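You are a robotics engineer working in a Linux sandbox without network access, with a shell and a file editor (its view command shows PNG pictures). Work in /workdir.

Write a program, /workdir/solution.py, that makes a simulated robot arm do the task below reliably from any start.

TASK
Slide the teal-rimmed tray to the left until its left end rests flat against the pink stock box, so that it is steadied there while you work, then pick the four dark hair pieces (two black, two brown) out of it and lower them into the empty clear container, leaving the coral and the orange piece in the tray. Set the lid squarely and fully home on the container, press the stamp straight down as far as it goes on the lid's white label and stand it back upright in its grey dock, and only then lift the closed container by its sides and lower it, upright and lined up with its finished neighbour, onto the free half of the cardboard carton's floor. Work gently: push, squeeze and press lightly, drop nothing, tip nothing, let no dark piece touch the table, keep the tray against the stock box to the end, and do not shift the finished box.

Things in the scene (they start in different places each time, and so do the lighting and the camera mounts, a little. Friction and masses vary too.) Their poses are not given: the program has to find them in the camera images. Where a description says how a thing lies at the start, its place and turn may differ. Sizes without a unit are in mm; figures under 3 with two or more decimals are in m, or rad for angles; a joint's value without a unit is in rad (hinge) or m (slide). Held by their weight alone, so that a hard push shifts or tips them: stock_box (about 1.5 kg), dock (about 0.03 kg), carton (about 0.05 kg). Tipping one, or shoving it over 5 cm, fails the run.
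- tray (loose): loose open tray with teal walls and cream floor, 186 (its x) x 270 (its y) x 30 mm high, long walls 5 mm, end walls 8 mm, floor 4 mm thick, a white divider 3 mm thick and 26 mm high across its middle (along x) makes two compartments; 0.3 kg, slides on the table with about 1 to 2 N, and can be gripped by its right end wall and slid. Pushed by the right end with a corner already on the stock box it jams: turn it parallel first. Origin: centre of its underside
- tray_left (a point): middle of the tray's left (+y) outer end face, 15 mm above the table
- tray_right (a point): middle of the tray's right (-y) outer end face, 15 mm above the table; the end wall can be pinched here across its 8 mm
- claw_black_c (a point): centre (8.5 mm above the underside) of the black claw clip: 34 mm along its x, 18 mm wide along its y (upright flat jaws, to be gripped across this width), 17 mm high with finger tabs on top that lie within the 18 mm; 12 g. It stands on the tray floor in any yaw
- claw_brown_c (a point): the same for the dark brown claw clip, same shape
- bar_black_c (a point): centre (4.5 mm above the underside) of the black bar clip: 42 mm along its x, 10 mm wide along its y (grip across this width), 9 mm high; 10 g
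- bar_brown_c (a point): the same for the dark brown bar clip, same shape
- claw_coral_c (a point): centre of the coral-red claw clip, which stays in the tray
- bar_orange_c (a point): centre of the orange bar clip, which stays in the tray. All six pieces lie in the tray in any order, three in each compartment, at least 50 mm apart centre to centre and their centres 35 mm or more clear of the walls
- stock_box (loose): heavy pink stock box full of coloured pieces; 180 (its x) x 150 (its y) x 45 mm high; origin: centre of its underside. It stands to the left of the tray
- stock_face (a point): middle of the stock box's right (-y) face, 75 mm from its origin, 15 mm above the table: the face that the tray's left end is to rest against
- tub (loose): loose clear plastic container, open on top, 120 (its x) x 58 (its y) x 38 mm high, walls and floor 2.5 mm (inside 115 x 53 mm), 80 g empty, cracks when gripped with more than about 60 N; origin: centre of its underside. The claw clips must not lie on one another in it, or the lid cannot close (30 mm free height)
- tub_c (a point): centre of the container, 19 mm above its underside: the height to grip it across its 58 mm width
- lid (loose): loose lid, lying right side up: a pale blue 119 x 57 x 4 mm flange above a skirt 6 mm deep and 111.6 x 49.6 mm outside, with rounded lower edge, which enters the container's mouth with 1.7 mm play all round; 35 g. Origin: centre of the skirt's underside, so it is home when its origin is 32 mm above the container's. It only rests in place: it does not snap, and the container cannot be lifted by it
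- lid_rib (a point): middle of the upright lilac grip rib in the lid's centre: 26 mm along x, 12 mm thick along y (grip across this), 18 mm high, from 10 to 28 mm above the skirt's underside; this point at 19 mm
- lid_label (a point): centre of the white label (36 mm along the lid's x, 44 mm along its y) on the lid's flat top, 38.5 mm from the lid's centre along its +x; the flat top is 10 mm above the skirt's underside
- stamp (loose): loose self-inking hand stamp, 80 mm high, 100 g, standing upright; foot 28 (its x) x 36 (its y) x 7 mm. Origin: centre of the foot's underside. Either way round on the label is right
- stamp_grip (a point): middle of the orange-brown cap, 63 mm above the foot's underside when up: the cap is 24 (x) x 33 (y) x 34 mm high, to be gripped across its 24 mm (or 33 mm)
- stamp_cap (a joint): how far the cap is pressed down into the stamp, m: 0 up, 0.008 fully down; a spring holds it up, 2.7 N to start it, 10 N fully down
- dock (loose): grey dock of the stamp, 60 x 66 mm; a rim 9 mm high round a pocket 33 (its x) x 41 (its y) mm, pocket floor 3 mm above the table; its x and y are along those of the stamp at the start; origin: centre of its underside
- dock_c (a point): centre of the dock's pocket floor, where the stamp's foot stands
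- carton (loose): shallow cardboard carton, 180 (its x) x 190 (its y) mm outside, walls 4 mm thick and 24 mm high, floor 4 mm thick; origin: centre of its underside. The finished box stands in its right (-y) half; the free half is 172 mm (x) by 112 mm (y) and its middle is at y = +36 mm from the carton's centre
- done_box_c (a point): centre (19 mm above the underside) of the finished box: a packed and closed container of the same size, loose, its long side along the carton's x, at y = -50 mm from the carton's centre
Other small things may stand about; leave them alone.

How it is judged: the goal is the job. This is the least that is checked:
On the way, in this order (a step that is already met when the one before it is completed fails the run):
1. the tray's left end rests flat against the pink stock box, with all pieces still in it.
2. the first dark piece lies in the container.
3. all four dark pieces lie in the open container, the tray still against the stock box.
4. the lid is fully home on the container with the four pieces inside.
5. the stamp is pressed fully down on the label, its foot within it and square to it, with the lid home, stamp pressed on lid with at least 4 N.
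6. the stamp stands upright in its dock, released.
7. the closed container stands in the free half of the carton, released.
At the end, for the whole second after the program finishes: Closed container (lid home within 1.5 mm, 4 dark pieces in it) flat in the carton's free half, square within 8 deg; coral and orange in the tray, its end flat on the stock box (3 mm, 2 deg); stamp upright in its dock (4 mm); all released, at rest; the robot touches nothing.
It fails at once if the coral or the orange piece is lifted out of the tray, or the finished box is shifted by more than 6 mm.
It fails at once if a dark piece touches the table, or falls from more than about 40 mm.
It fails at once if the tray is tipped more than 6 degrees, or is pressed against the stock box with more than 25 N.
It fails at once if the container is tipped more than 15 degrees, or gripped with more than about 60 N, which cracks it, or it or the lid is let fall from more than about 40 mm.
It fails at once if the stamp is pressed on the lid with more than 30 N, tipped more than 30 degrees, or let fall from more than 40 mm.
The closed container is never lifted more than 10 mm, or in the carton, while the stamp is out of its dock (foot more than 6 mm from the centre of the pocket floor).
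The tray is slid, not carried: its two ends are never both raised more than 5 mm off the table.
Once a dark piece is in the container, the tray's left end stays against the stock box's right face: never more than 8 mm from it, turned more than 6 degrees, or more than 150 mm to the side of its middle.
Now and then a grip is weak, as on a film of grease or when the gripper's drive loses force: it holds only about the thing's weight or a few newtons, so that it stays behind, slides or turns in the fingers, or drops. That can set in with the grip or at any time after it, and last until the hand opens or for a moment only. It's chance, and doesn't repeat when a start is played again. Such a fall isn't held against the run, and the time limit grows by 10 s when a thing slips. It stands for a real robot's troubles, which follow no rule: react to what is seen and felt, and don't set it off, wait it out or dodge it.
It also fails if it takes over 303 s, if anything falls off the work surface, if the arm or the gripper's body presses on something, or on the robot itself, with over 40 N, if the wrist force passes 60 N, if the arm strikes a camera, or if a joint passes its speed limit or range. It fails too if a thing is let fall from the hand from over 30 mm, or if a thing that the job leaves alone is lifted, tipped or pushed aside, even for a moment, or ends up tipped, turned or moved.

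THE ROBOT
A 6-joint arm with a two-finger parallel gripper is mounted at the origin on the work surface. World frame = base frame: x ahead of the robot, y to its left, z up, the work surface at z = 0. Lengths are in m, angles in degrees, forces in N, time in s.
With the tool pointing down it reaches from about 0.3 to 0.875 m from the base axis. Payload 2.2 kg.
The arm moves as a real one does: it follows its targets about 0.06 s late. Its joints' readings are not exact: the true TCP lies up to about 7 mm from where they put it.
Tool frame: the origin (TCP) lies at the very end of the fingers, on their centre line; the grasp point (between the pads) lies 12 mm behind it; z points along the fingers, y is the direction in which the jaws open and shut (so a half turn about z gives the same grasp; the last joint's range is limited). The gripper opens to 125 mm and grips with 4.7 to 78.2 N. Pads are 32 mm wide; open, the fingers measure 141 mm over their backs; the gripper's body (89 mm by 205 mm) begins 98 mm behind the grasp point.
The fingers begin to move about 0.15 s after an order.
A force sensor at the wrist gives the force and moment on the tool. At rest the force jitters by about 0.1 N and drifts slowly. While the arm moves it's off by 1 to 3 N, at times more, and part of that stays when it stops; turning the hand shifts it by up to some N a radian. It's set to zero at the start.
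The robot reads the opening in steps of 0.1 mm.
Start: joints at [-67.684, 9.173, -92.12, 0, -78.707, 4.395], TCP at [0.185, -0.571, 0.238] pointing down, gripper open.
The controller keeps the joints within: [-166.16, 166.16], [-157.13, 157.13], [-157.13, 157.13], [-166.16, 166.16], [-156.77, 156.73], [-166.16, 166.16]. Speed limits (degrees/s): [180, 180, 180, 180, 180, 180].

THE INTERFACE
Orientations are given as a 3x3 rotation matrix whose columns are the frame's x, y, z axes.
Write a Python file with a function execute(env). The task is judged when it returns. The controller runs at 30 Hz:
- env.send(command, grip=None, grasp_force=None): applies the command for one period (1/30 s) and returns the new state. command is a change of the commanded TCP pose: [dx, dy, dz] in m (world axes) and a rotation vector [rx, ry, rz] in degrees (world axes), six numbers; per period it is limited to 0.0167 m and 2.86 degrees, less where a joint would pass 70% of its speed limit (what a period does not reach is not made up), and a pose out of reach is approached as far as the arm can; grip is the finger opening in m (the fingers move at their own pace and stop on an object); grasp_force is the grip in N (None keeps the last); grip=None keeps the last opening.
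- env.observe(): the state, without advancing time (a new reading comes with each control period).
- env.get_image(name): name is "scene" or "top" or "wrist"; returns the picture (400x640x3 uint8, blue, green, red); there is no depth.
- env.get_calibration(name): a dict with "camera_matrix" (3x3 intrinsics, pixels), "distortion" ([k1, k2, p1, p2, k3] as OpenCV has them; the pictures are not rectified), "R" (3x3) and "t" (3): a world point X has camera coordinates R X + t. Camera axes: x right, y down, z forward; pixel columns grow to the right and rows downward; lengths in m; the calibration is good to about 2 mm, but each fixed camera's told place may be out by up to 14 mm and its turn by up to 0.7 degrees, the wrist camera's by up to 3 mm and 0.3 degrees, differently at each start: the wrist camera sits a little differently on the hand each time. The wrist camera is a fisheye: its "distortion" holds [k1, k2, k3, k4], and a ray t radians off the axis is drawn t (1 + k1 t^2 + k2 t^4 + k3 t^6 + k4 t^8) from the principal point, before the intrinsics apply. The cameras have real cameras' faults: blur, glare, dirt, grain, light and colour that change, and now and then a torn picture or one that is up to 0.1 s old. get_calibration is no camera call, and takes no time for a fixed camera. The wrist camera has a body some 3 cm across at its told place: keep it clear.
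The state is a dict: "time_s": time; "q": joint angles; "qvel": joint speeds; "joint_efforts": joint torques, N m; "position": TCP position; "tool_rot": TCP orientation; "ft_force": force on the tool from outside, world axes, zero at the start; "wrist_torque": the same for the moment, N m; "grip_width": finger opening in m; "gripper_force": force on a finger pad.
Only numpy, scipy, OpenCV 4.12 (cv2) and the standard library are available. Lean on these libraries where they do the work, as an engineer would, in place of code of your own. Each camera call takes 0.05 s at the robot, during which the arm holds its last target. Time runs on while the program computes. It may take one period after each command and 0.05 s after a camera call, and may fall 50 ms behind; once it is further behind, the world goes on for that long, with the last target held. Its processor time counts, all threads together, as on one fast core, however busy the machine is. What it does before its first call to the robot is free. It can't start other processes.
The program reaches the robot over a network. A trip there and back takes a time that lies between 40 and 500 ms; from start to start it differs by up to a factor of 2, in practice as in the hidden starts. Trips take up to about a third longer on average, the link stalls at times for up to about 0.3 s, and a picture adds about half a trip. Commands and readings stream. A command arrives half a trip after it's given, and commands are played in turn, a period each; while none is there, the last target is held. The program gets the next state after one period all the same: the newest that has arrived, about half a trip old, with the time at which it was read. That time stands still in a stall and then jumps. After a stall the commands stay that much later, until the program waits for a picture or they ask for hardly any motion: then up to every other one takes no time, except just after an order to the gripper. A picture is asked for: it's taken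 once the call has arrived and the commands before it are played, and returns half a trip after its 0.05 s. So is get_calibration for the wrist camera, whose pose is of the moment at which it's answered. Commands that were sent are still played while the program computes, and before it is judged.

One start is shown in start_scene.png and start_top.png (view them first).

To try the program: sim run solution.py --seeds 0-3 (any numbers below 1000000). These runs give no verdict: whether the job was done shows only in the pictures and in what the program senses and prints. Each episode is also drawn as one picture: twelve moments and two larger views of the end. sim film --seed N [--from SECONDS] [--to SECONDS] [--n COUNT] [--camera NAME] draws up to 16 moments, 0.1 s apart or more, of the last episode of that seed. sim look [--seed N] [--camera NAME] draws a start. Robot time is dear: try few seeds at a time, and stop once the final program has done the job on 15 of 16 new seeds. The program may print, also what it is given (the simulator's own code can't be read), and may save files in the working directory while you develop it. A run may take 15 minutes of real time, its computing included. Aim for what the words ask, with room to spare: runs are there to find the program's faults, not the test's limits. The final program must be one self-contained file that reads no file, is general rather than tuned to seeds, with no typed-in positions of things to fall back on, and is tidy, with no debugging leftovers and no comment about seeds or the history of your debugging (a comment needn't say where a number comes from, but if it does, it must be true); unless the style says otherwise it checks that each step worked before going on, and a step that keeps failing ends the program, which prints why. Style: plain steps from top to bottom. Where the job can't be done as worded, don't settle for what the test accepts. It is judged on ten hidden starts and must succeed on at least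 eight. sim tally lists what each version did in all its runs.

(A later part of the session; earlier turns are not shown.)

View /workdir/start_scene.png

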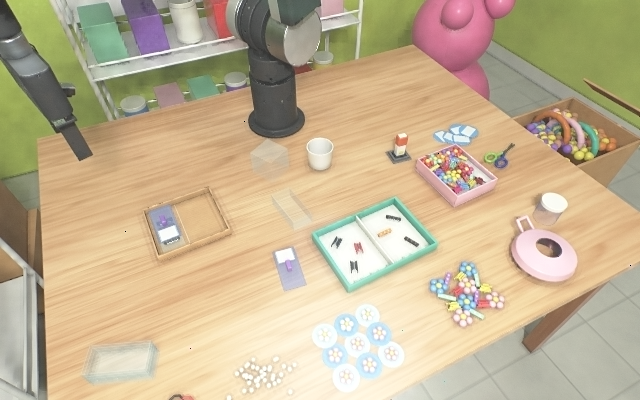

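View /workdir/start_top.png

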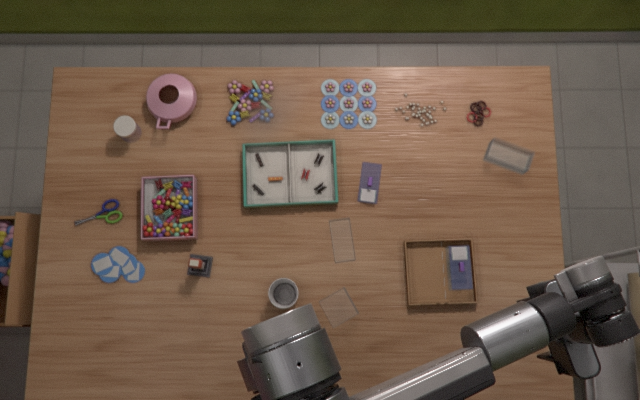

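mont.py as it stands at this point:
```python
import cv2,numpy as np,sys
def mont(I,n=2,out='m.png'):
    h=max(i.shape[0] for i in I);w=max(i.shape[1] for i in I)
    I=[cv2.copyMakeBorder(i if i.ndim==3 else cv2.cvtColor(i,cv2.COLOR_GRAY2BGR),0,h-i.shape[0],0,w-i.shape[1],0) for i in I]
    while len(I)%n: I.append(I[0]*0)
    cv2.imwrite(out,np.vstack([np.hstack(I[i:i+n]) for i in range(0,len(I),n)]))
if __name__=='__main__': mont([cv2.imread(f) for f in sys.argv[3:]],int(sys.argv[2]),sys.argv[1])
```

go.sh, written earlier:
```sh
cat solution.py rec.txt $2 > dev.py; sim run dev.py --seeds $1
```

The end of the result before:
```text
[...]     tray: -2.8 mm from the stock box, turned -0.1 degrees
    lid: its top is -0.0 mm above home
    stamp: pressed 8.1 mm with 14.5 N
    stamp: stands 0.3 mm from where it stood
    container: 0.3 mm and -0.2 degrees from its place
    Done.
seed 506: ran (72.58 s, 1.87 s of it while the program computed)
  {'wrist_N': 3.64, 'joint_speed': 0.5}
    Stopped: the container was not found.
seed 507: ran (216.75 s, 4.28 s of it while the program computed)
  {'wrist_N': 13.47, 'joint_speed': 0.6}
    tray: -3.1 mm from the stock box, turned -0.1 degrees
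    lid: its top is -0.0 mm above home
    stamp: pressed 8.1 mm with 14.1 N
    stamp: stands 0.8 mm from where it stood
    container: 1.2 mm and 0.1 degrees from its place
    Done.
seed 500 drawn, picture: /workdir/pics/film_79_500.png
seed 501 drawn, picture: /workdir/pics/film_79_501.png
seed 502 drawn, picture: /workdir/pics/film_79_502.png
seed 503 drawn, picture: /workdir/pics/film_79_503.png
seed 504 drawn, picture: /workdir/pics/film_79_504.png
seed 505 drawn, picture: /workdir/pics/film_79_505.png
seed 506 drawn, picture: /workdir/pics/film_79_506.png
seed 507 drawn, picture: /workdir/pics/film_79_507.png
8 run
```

```bash
cd /workdir && cp solution.py v_500.py; printf '\ndef touch_rim(*a,**k): raise StepFailed("dev: cut short")\n' > i4.txt; sh go.sh 506 i4.txt | tee o; k=$(grep -o 'KEY [0-9]*' o | cut -c5-); python3 show.py v $k 14 60
```

View /workdir/m.png

View /workdir/pics/film_79_506.png

```text
seed 506: ran (72.28 s, 1.62 s of it while the program computed)
  peaks (forces smoothed over 0.04 s; joint_speed as a share of its limit): {'wrist_N': 3.65, 'joint_speed': 0.49}
  printed:
      70.2 Stopped: the container was not found.
    KEY 09573 cam [  66.6  -20.3 -198.8] touch []
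seed 506 drawn, picture: /workdir/pics/film_80_506.png
1 run
14.5 lid [ 613.4 -137.6] yaw -5.7 z 0.3 sc 0.41
15.5 lid [ 613.5 -138.3] yaw -5.8 z -0.5 sc 0.42
17.2 lid [ 613.2 -137.3] yaw -5.8 z -0.2 sc 0.45
19.0 lid [ 614.1 -138.9] yaw -5.8 z 0.9 sc 0.44
21.5 container [ 453.1 -130. ] yaw 4.5 z 0.8 sc 0.17
22.8 container [ 468.2 -130.3] yaw 7.2 z -1.6 sc 0.18
24.6 container [ 454.8 -131.2] yaw 6.3 z -1.4 sc 0.20
26.5 container [ 454.9 -133.1] yaw 4.2 z -4.9 sc 0.21
28.4 container [ 454.4 -131. ] yaw 5.8 z 0.4 sc 0.19
29.9 container [ 450.  -132.6] yaw 7.6 z -0.7 sc 0.20
31.6 container [ 455.3 -130.6] yaw 5.1 z 0.2 sc 0.20
33.6 container [ 458.1 -132.6] yaw 5.1 z -6.4 sc 0.30
37.3 container [511.1 386.5] yaw -1.9 z -2.1 sc 0.38
38.6 container [504.2 414.6] yaw -6.7 z -4.6 sc 0.44
40.4 container [512.2 413.2] yaw -4.1 z -3.2 sc 0.40
42.5 container [507.8 416. ] yaw -4.5 z 5.3 sc 0.46
44.5 container [569.6 217. ] yaw -2.6 z -0.4 sc 0.27
45.8 container [570.8 217.7] yaw -3.2 z -1.8 sc 0.27
47.5 container [577.4 215.6] yaw -1.7 z 6.1 sc 0.34
49.4 container [579.9 214.1] yaw -3.0 z -2.0 sc 0.32
51.7 container [566.8 323.8] yaw 5.0 z 0.2 sc 0.50
52.9 container [566.5 328. ] yaw -1.2 z 0.9 sc 0.49
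54.6 container [566.4 330. ] yaw 2.4 z 2.2 sc 0.51
56.5 container [565.2 324.9] yaw 0.8 z 0.5 sc 0.59
58.3 container [564.4 323.9] yaw 9.5 z -2.3 sc 0.45
[(6, 'calibrate_camera'), (12, 'find'), (19, 'find')]
```

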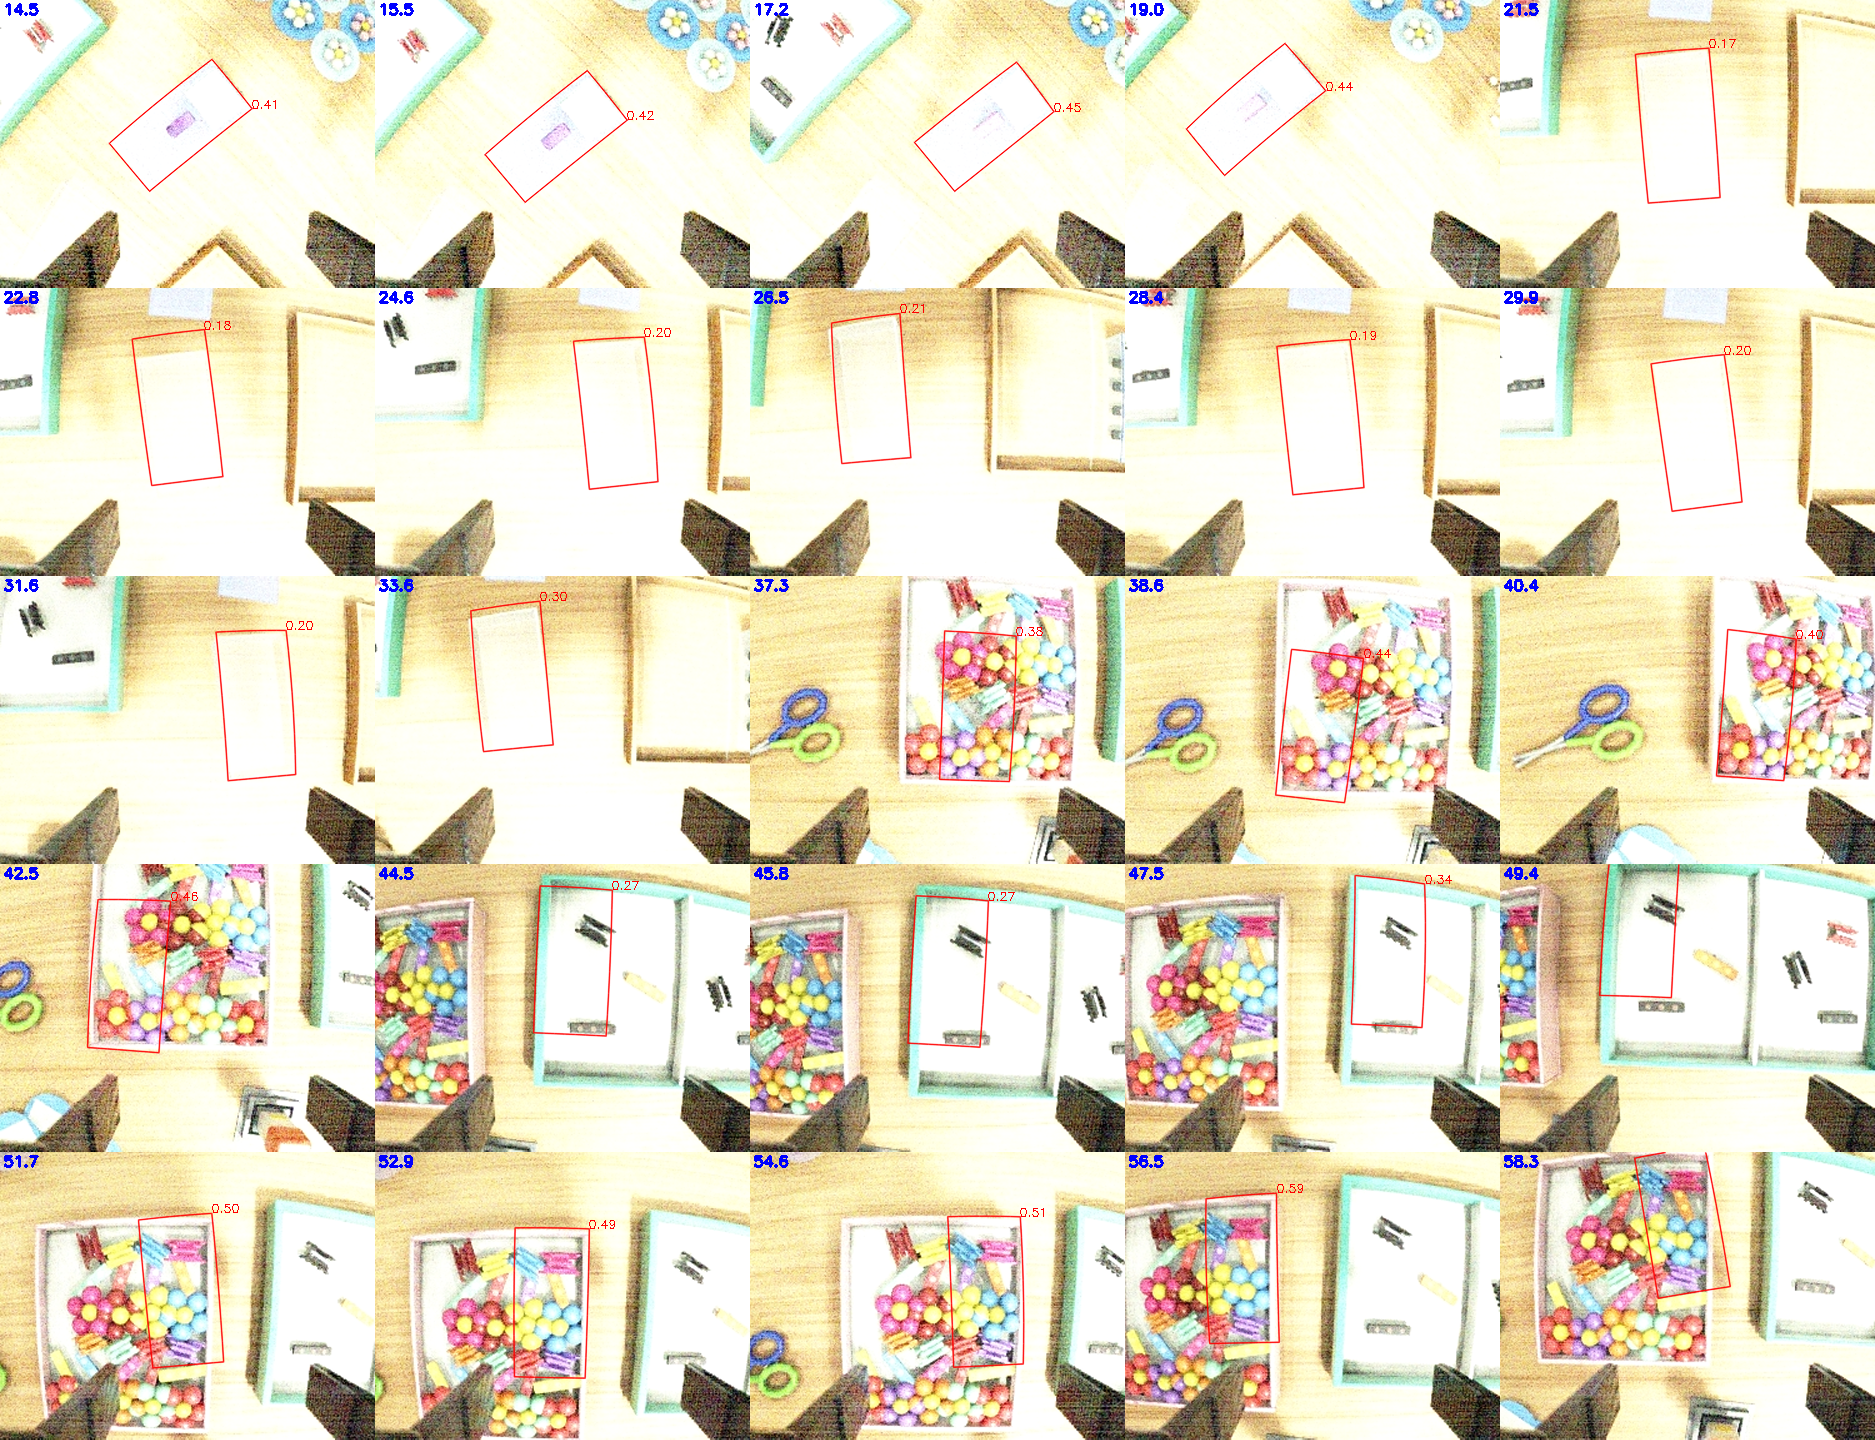

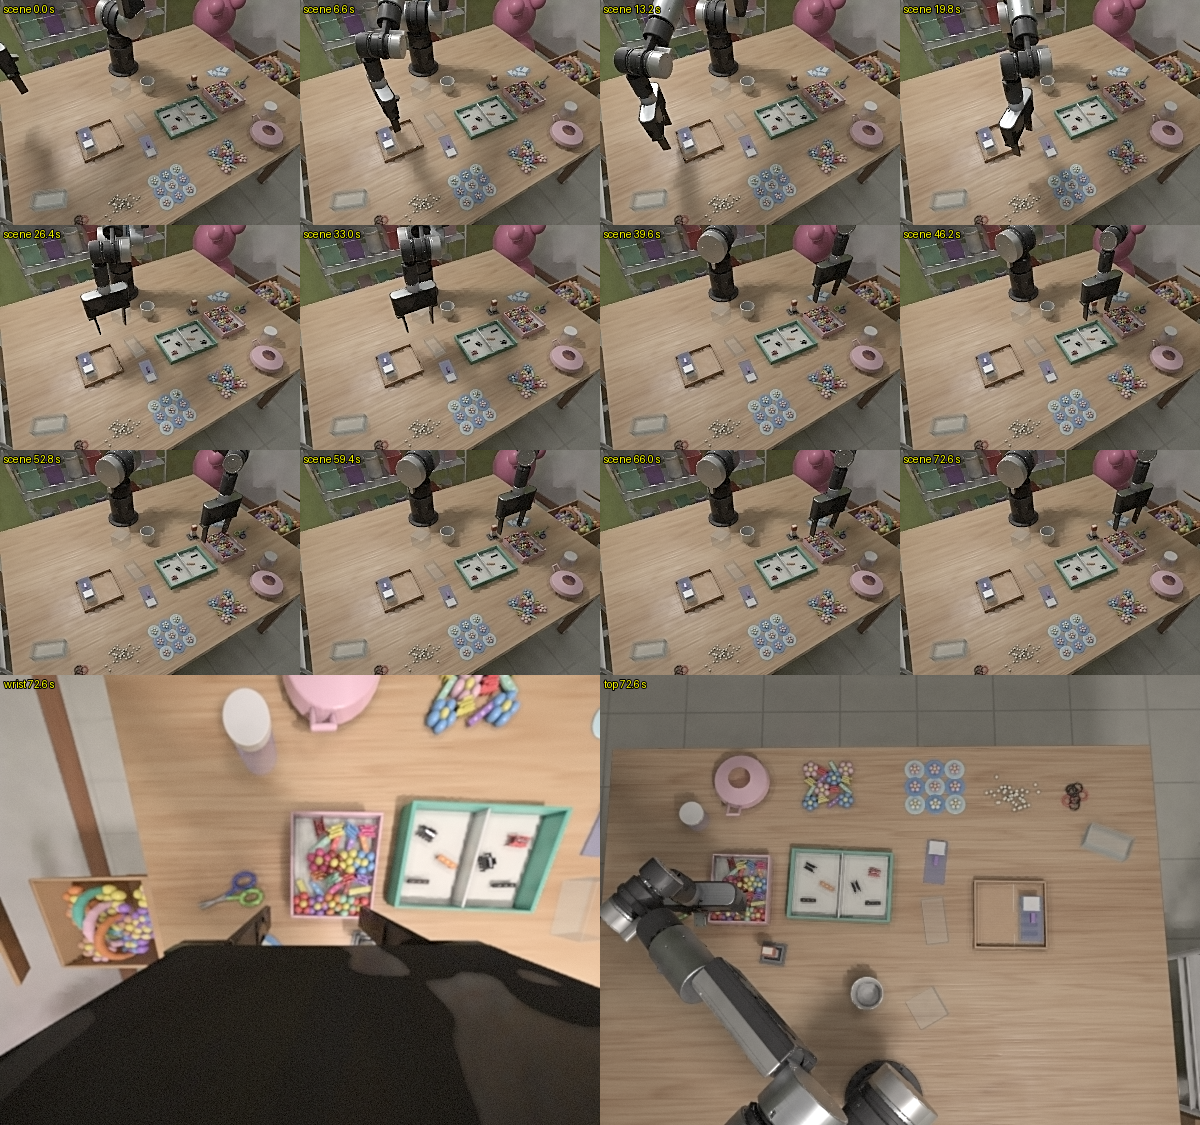

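Call bash:
```json
{"restart": true}
```

```bash
cd /workdir && cmp solution.py v_500.py && python3 -m pyflakes solution.py; grep -n -i 'seed\|debug\|pickle\|open(\|imwrite\|dev:' solution.py; timeout 600 sim run solution.py --seeds 508-515 > o508; grep -v 'pieces: \([1-4]\) in the container, \1 seen\|printed' o508 | sed 's/peaks (.*): //'; timeout 20 sim tally | tail -12
```

```text
seed 508: ran (212.71 s, 3.81 s of it while the program computed)
  {'wrist_N': 15.89, 'joint_speed': 0.57}
    tray: -1.5 mm from the stock box, turned 0.2 degrees
    lid: its top is -0.0 mm above home
    stamp: pressed 8.1 mm with 16.9 N
    stamp: stands 0.2 mm from where it stood
    container: 0.2 mm and 0.2 degrees from its place
    Done.
seed 509: ran (212.27 s, 4.4 s of it while the program computed)
  {'wrist_N': 15.93, 'joint_speed': 0.56}
    tray: -2.5 mm from the stock box, turned -0.1 degrees
    lid: its top is -0.0 mm above home
    stamp: pressed 8.1 mm with 17.4 N
    stamp: stands 0.5 mm from where it stood
    container: 0.4 mm and -0.0 degrees from its place
    Done.
seed 510: ran (153.12 s, 4.5 s of it while the program computed)
  {'wrist_N': 32.38, 'joint_speed': 0.57}
    tray: -1.5 mm from the stock box, turned -0.1 degrees
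    pieces: one met something on its way down
    pieces: one met something on its way down
    pieces: one met something on its way down
    Stopped: a piece cannot be lowered to the container's floor.
seed 511: ran (220.36 s, 3.99 s of it while the program computed)
  {'wrist_N': 14.25, 'joint_speed': 0.57}
    tray: -1.1 mm from the stock box, turned 0.1 degrees
    pieces: 4 in the container, 3 seen there
    lid: its top is 0.0 mm above home
    stamp: pressed 8.1 mm with 13.3 N
    stamp: stands 0.8 mm from where it stood
    container: 0.9 mm and 0.4 degrees from its place
    Done.
seed 512: ran (199.22 s, 4.01 s of it while the program computed)
  {'wrist_N': 15.0, 'joint_speed': 0.54}
    tray: -1.4 mm from the stock box, turned 0.0 degrees
    lid: its top is -0.0 mm above home
    stamp: pressed 8.1 mm with 16.3 N
    stamp: stands 0.3 mm from where it stood
    container: 0.9 mm and 0.2 degrees from its place
    Done.
seed 513: ran (206.76 s, 3.93 s of it while the program computed)
  {'wrist_N': 15.28, 'joint_speed': 0.57}
    tray: -1.9 mm from the stock box, turned 0.2 degrees
    lid: its top is -0.0 mm above home
    stamp: pressed 8.1 mm with 16.6 N
    stamp: stands 0.4 mm from where it stood
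    container: 1.1 mm and -0.2 degrees from its place
    Done.
seed 514: ran (216.0 s, 4.23 s of it while the program computed)
  {'wrist_N': 13.59, 'joint_speed': 0.56}
    tray: -2.4 mm from the stock box, turned 0.0 degrees
    lid: its top is -0.0 mm above home
    stamp: pressed 8.1 mm with 13.8 N
    stamp: stands 0.1 mm from where it stood
    container: 1.2 mm and 0.5 degrees from its place
    Done.
seed 515: ran (227.42 s, 4.27 s of it while the program computed)
  {'wrist_N': 13.32, 'joint_speed': 0.51}
    tray: -3.2 mm from the stock box, turned 0.1 degrees
    lid: its top is -0.0 mm above home
    stamp: pressed 8.1 mm with 13.8 N
    stamp: stands 0.8 mm from where it stood
    container: 0.8 mm and 0.3 degrees from its place
    Done.
seed 508 drawn, picture: /workdir/pics/film_88_508.png
seed 509 drawn, picture: /workdir/pics/film_88_509.png
seed 510 drawn, picture: /workdir/pics/film_88_510.png
seed 511 drawn, picture: /workdir/pics/film_88_511.png
seed 512 drawn, picture: /workdir/pics/film_88_512.png
seed 513 drawn, picture: /workdir/pics/film_88_513.png
seed 514 drawn, picture: /workdir/pics/film_88_514.png
seed 515 drawn, picture: /workdir/pics/film_88_515.png
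8 run
version 11, dev.py: 1 runs, on seeds 4; peak wrist force 14 N, highest fall 35 mm, largest shift of a thing to be left alone 0 mm
version 12, dev.py: 1 runs, on seeds 4; peak wrist force 14 N, highest fall 34 mm, largest shift of a thing to be left alone 0 mm
version 13, dev.py: 8 runs, on seeds 100-107; peak wrist force 17 N, highest fall 1 mm, largest shift of a thing to be left alone 0 mm
version 14, solution.py: 8 runs, on seeds 200-207; peak wrist force 60 N, highest fall 0 mm, largest shift of a thing to be left alone 0 mm
version 15, dev.py: 2 runs, on seeds 200,207; peak wrist force 14 N, highest fall 0 mm, largest shift of a thing to be left alone 0 mm
version 16, solution.py: 16 runs, on seeds 300-315; peak wrist force 16 N, highest fall 1 mm, largest shift of a thing to be left alone 0 mm
version 17, dev.py: 2 runs, on seeds 311,314; peak wrist force 13 N, highest fall 0 mm, largest shift of a thing to be left alone 0 mm
version 18, dev.py: 3 runs, on seeds 311,314,1036; peak wrist force 18 N, highest fall 0 mm, largest shift of a thing to be left alone 0 mm
version 19, solution.py: 8 runs, on seeds 400-407; peak wrist force 17 N, highest fall 0 mm, largest shift of a thing to be left alone 0 mm
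version 20, dev.py: 2 runs, on seeds 401,406; peak wrist force 12 N, highest fall 0 mm, largest shift of a thing to be left alone 0 mm
version 21, solution.py as it stands: 16 runs, on seeds 500-515; peak wrist force 32 N, highest fall 1 mm, largest shift of a thing to be left alone 0 mm
version 22, dev.py: 1 runs, on seeds 506; peak wrist force 4 N, highest fall 0 mm, largest shift of a thing to be left alone 0 mm
```

```bash
cd /workdir && timeout 20 python3 -c "
import cv2
from mont import mont
mont([cv2.resize(cv2.imread(f'pics/film_{79 if i<508 else 88}_{i}.png')[675:],None,fx=.53,fy=.53,interpolation=cv2.INTER_AREA) for i in range(500,516)],3)"
```

View /workdir/m.png

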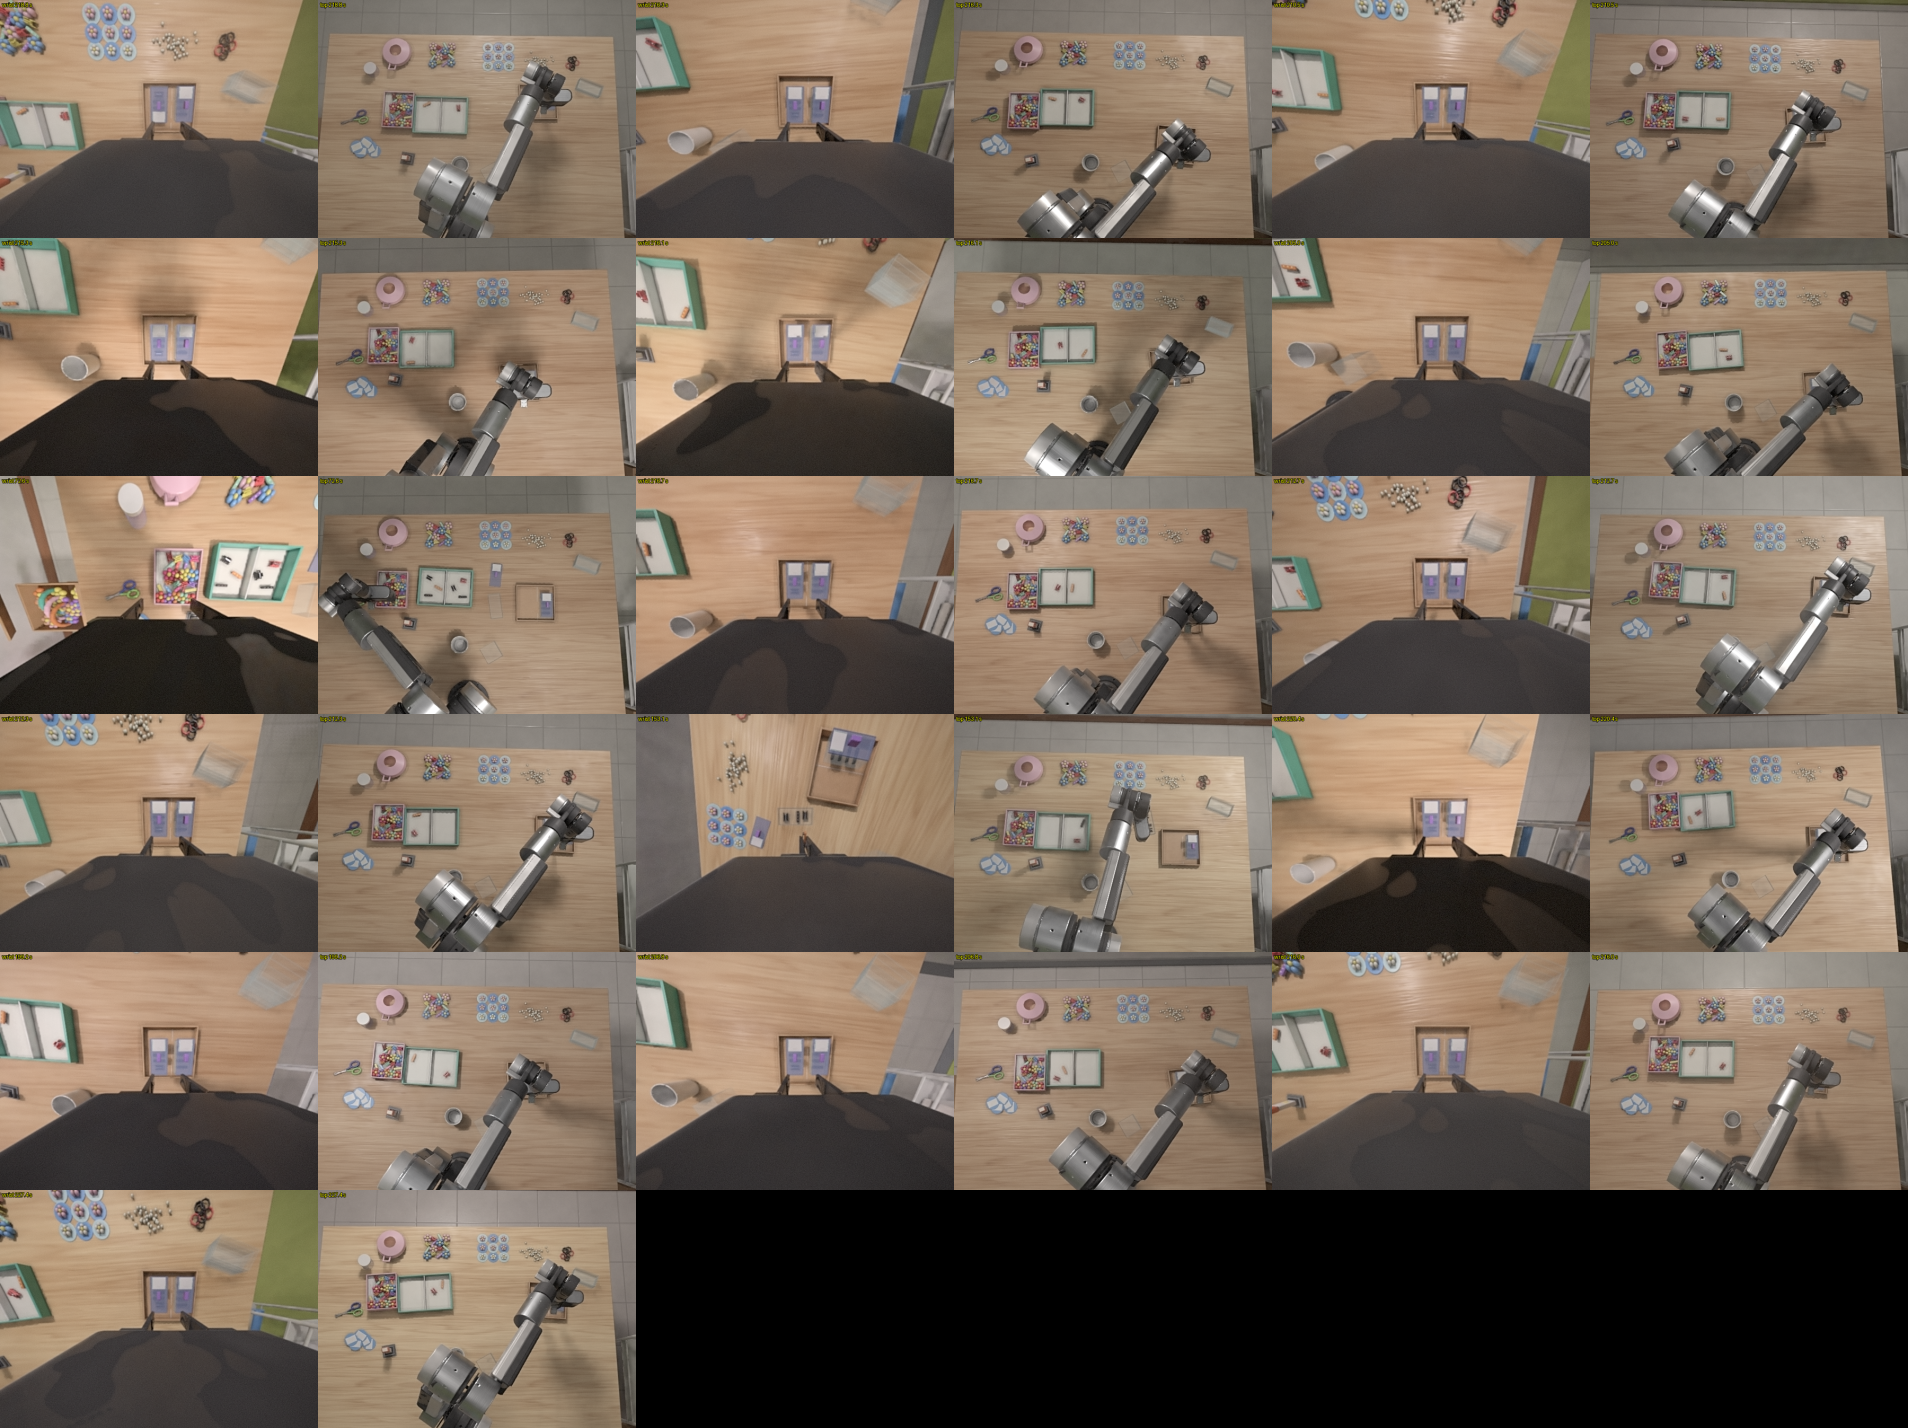

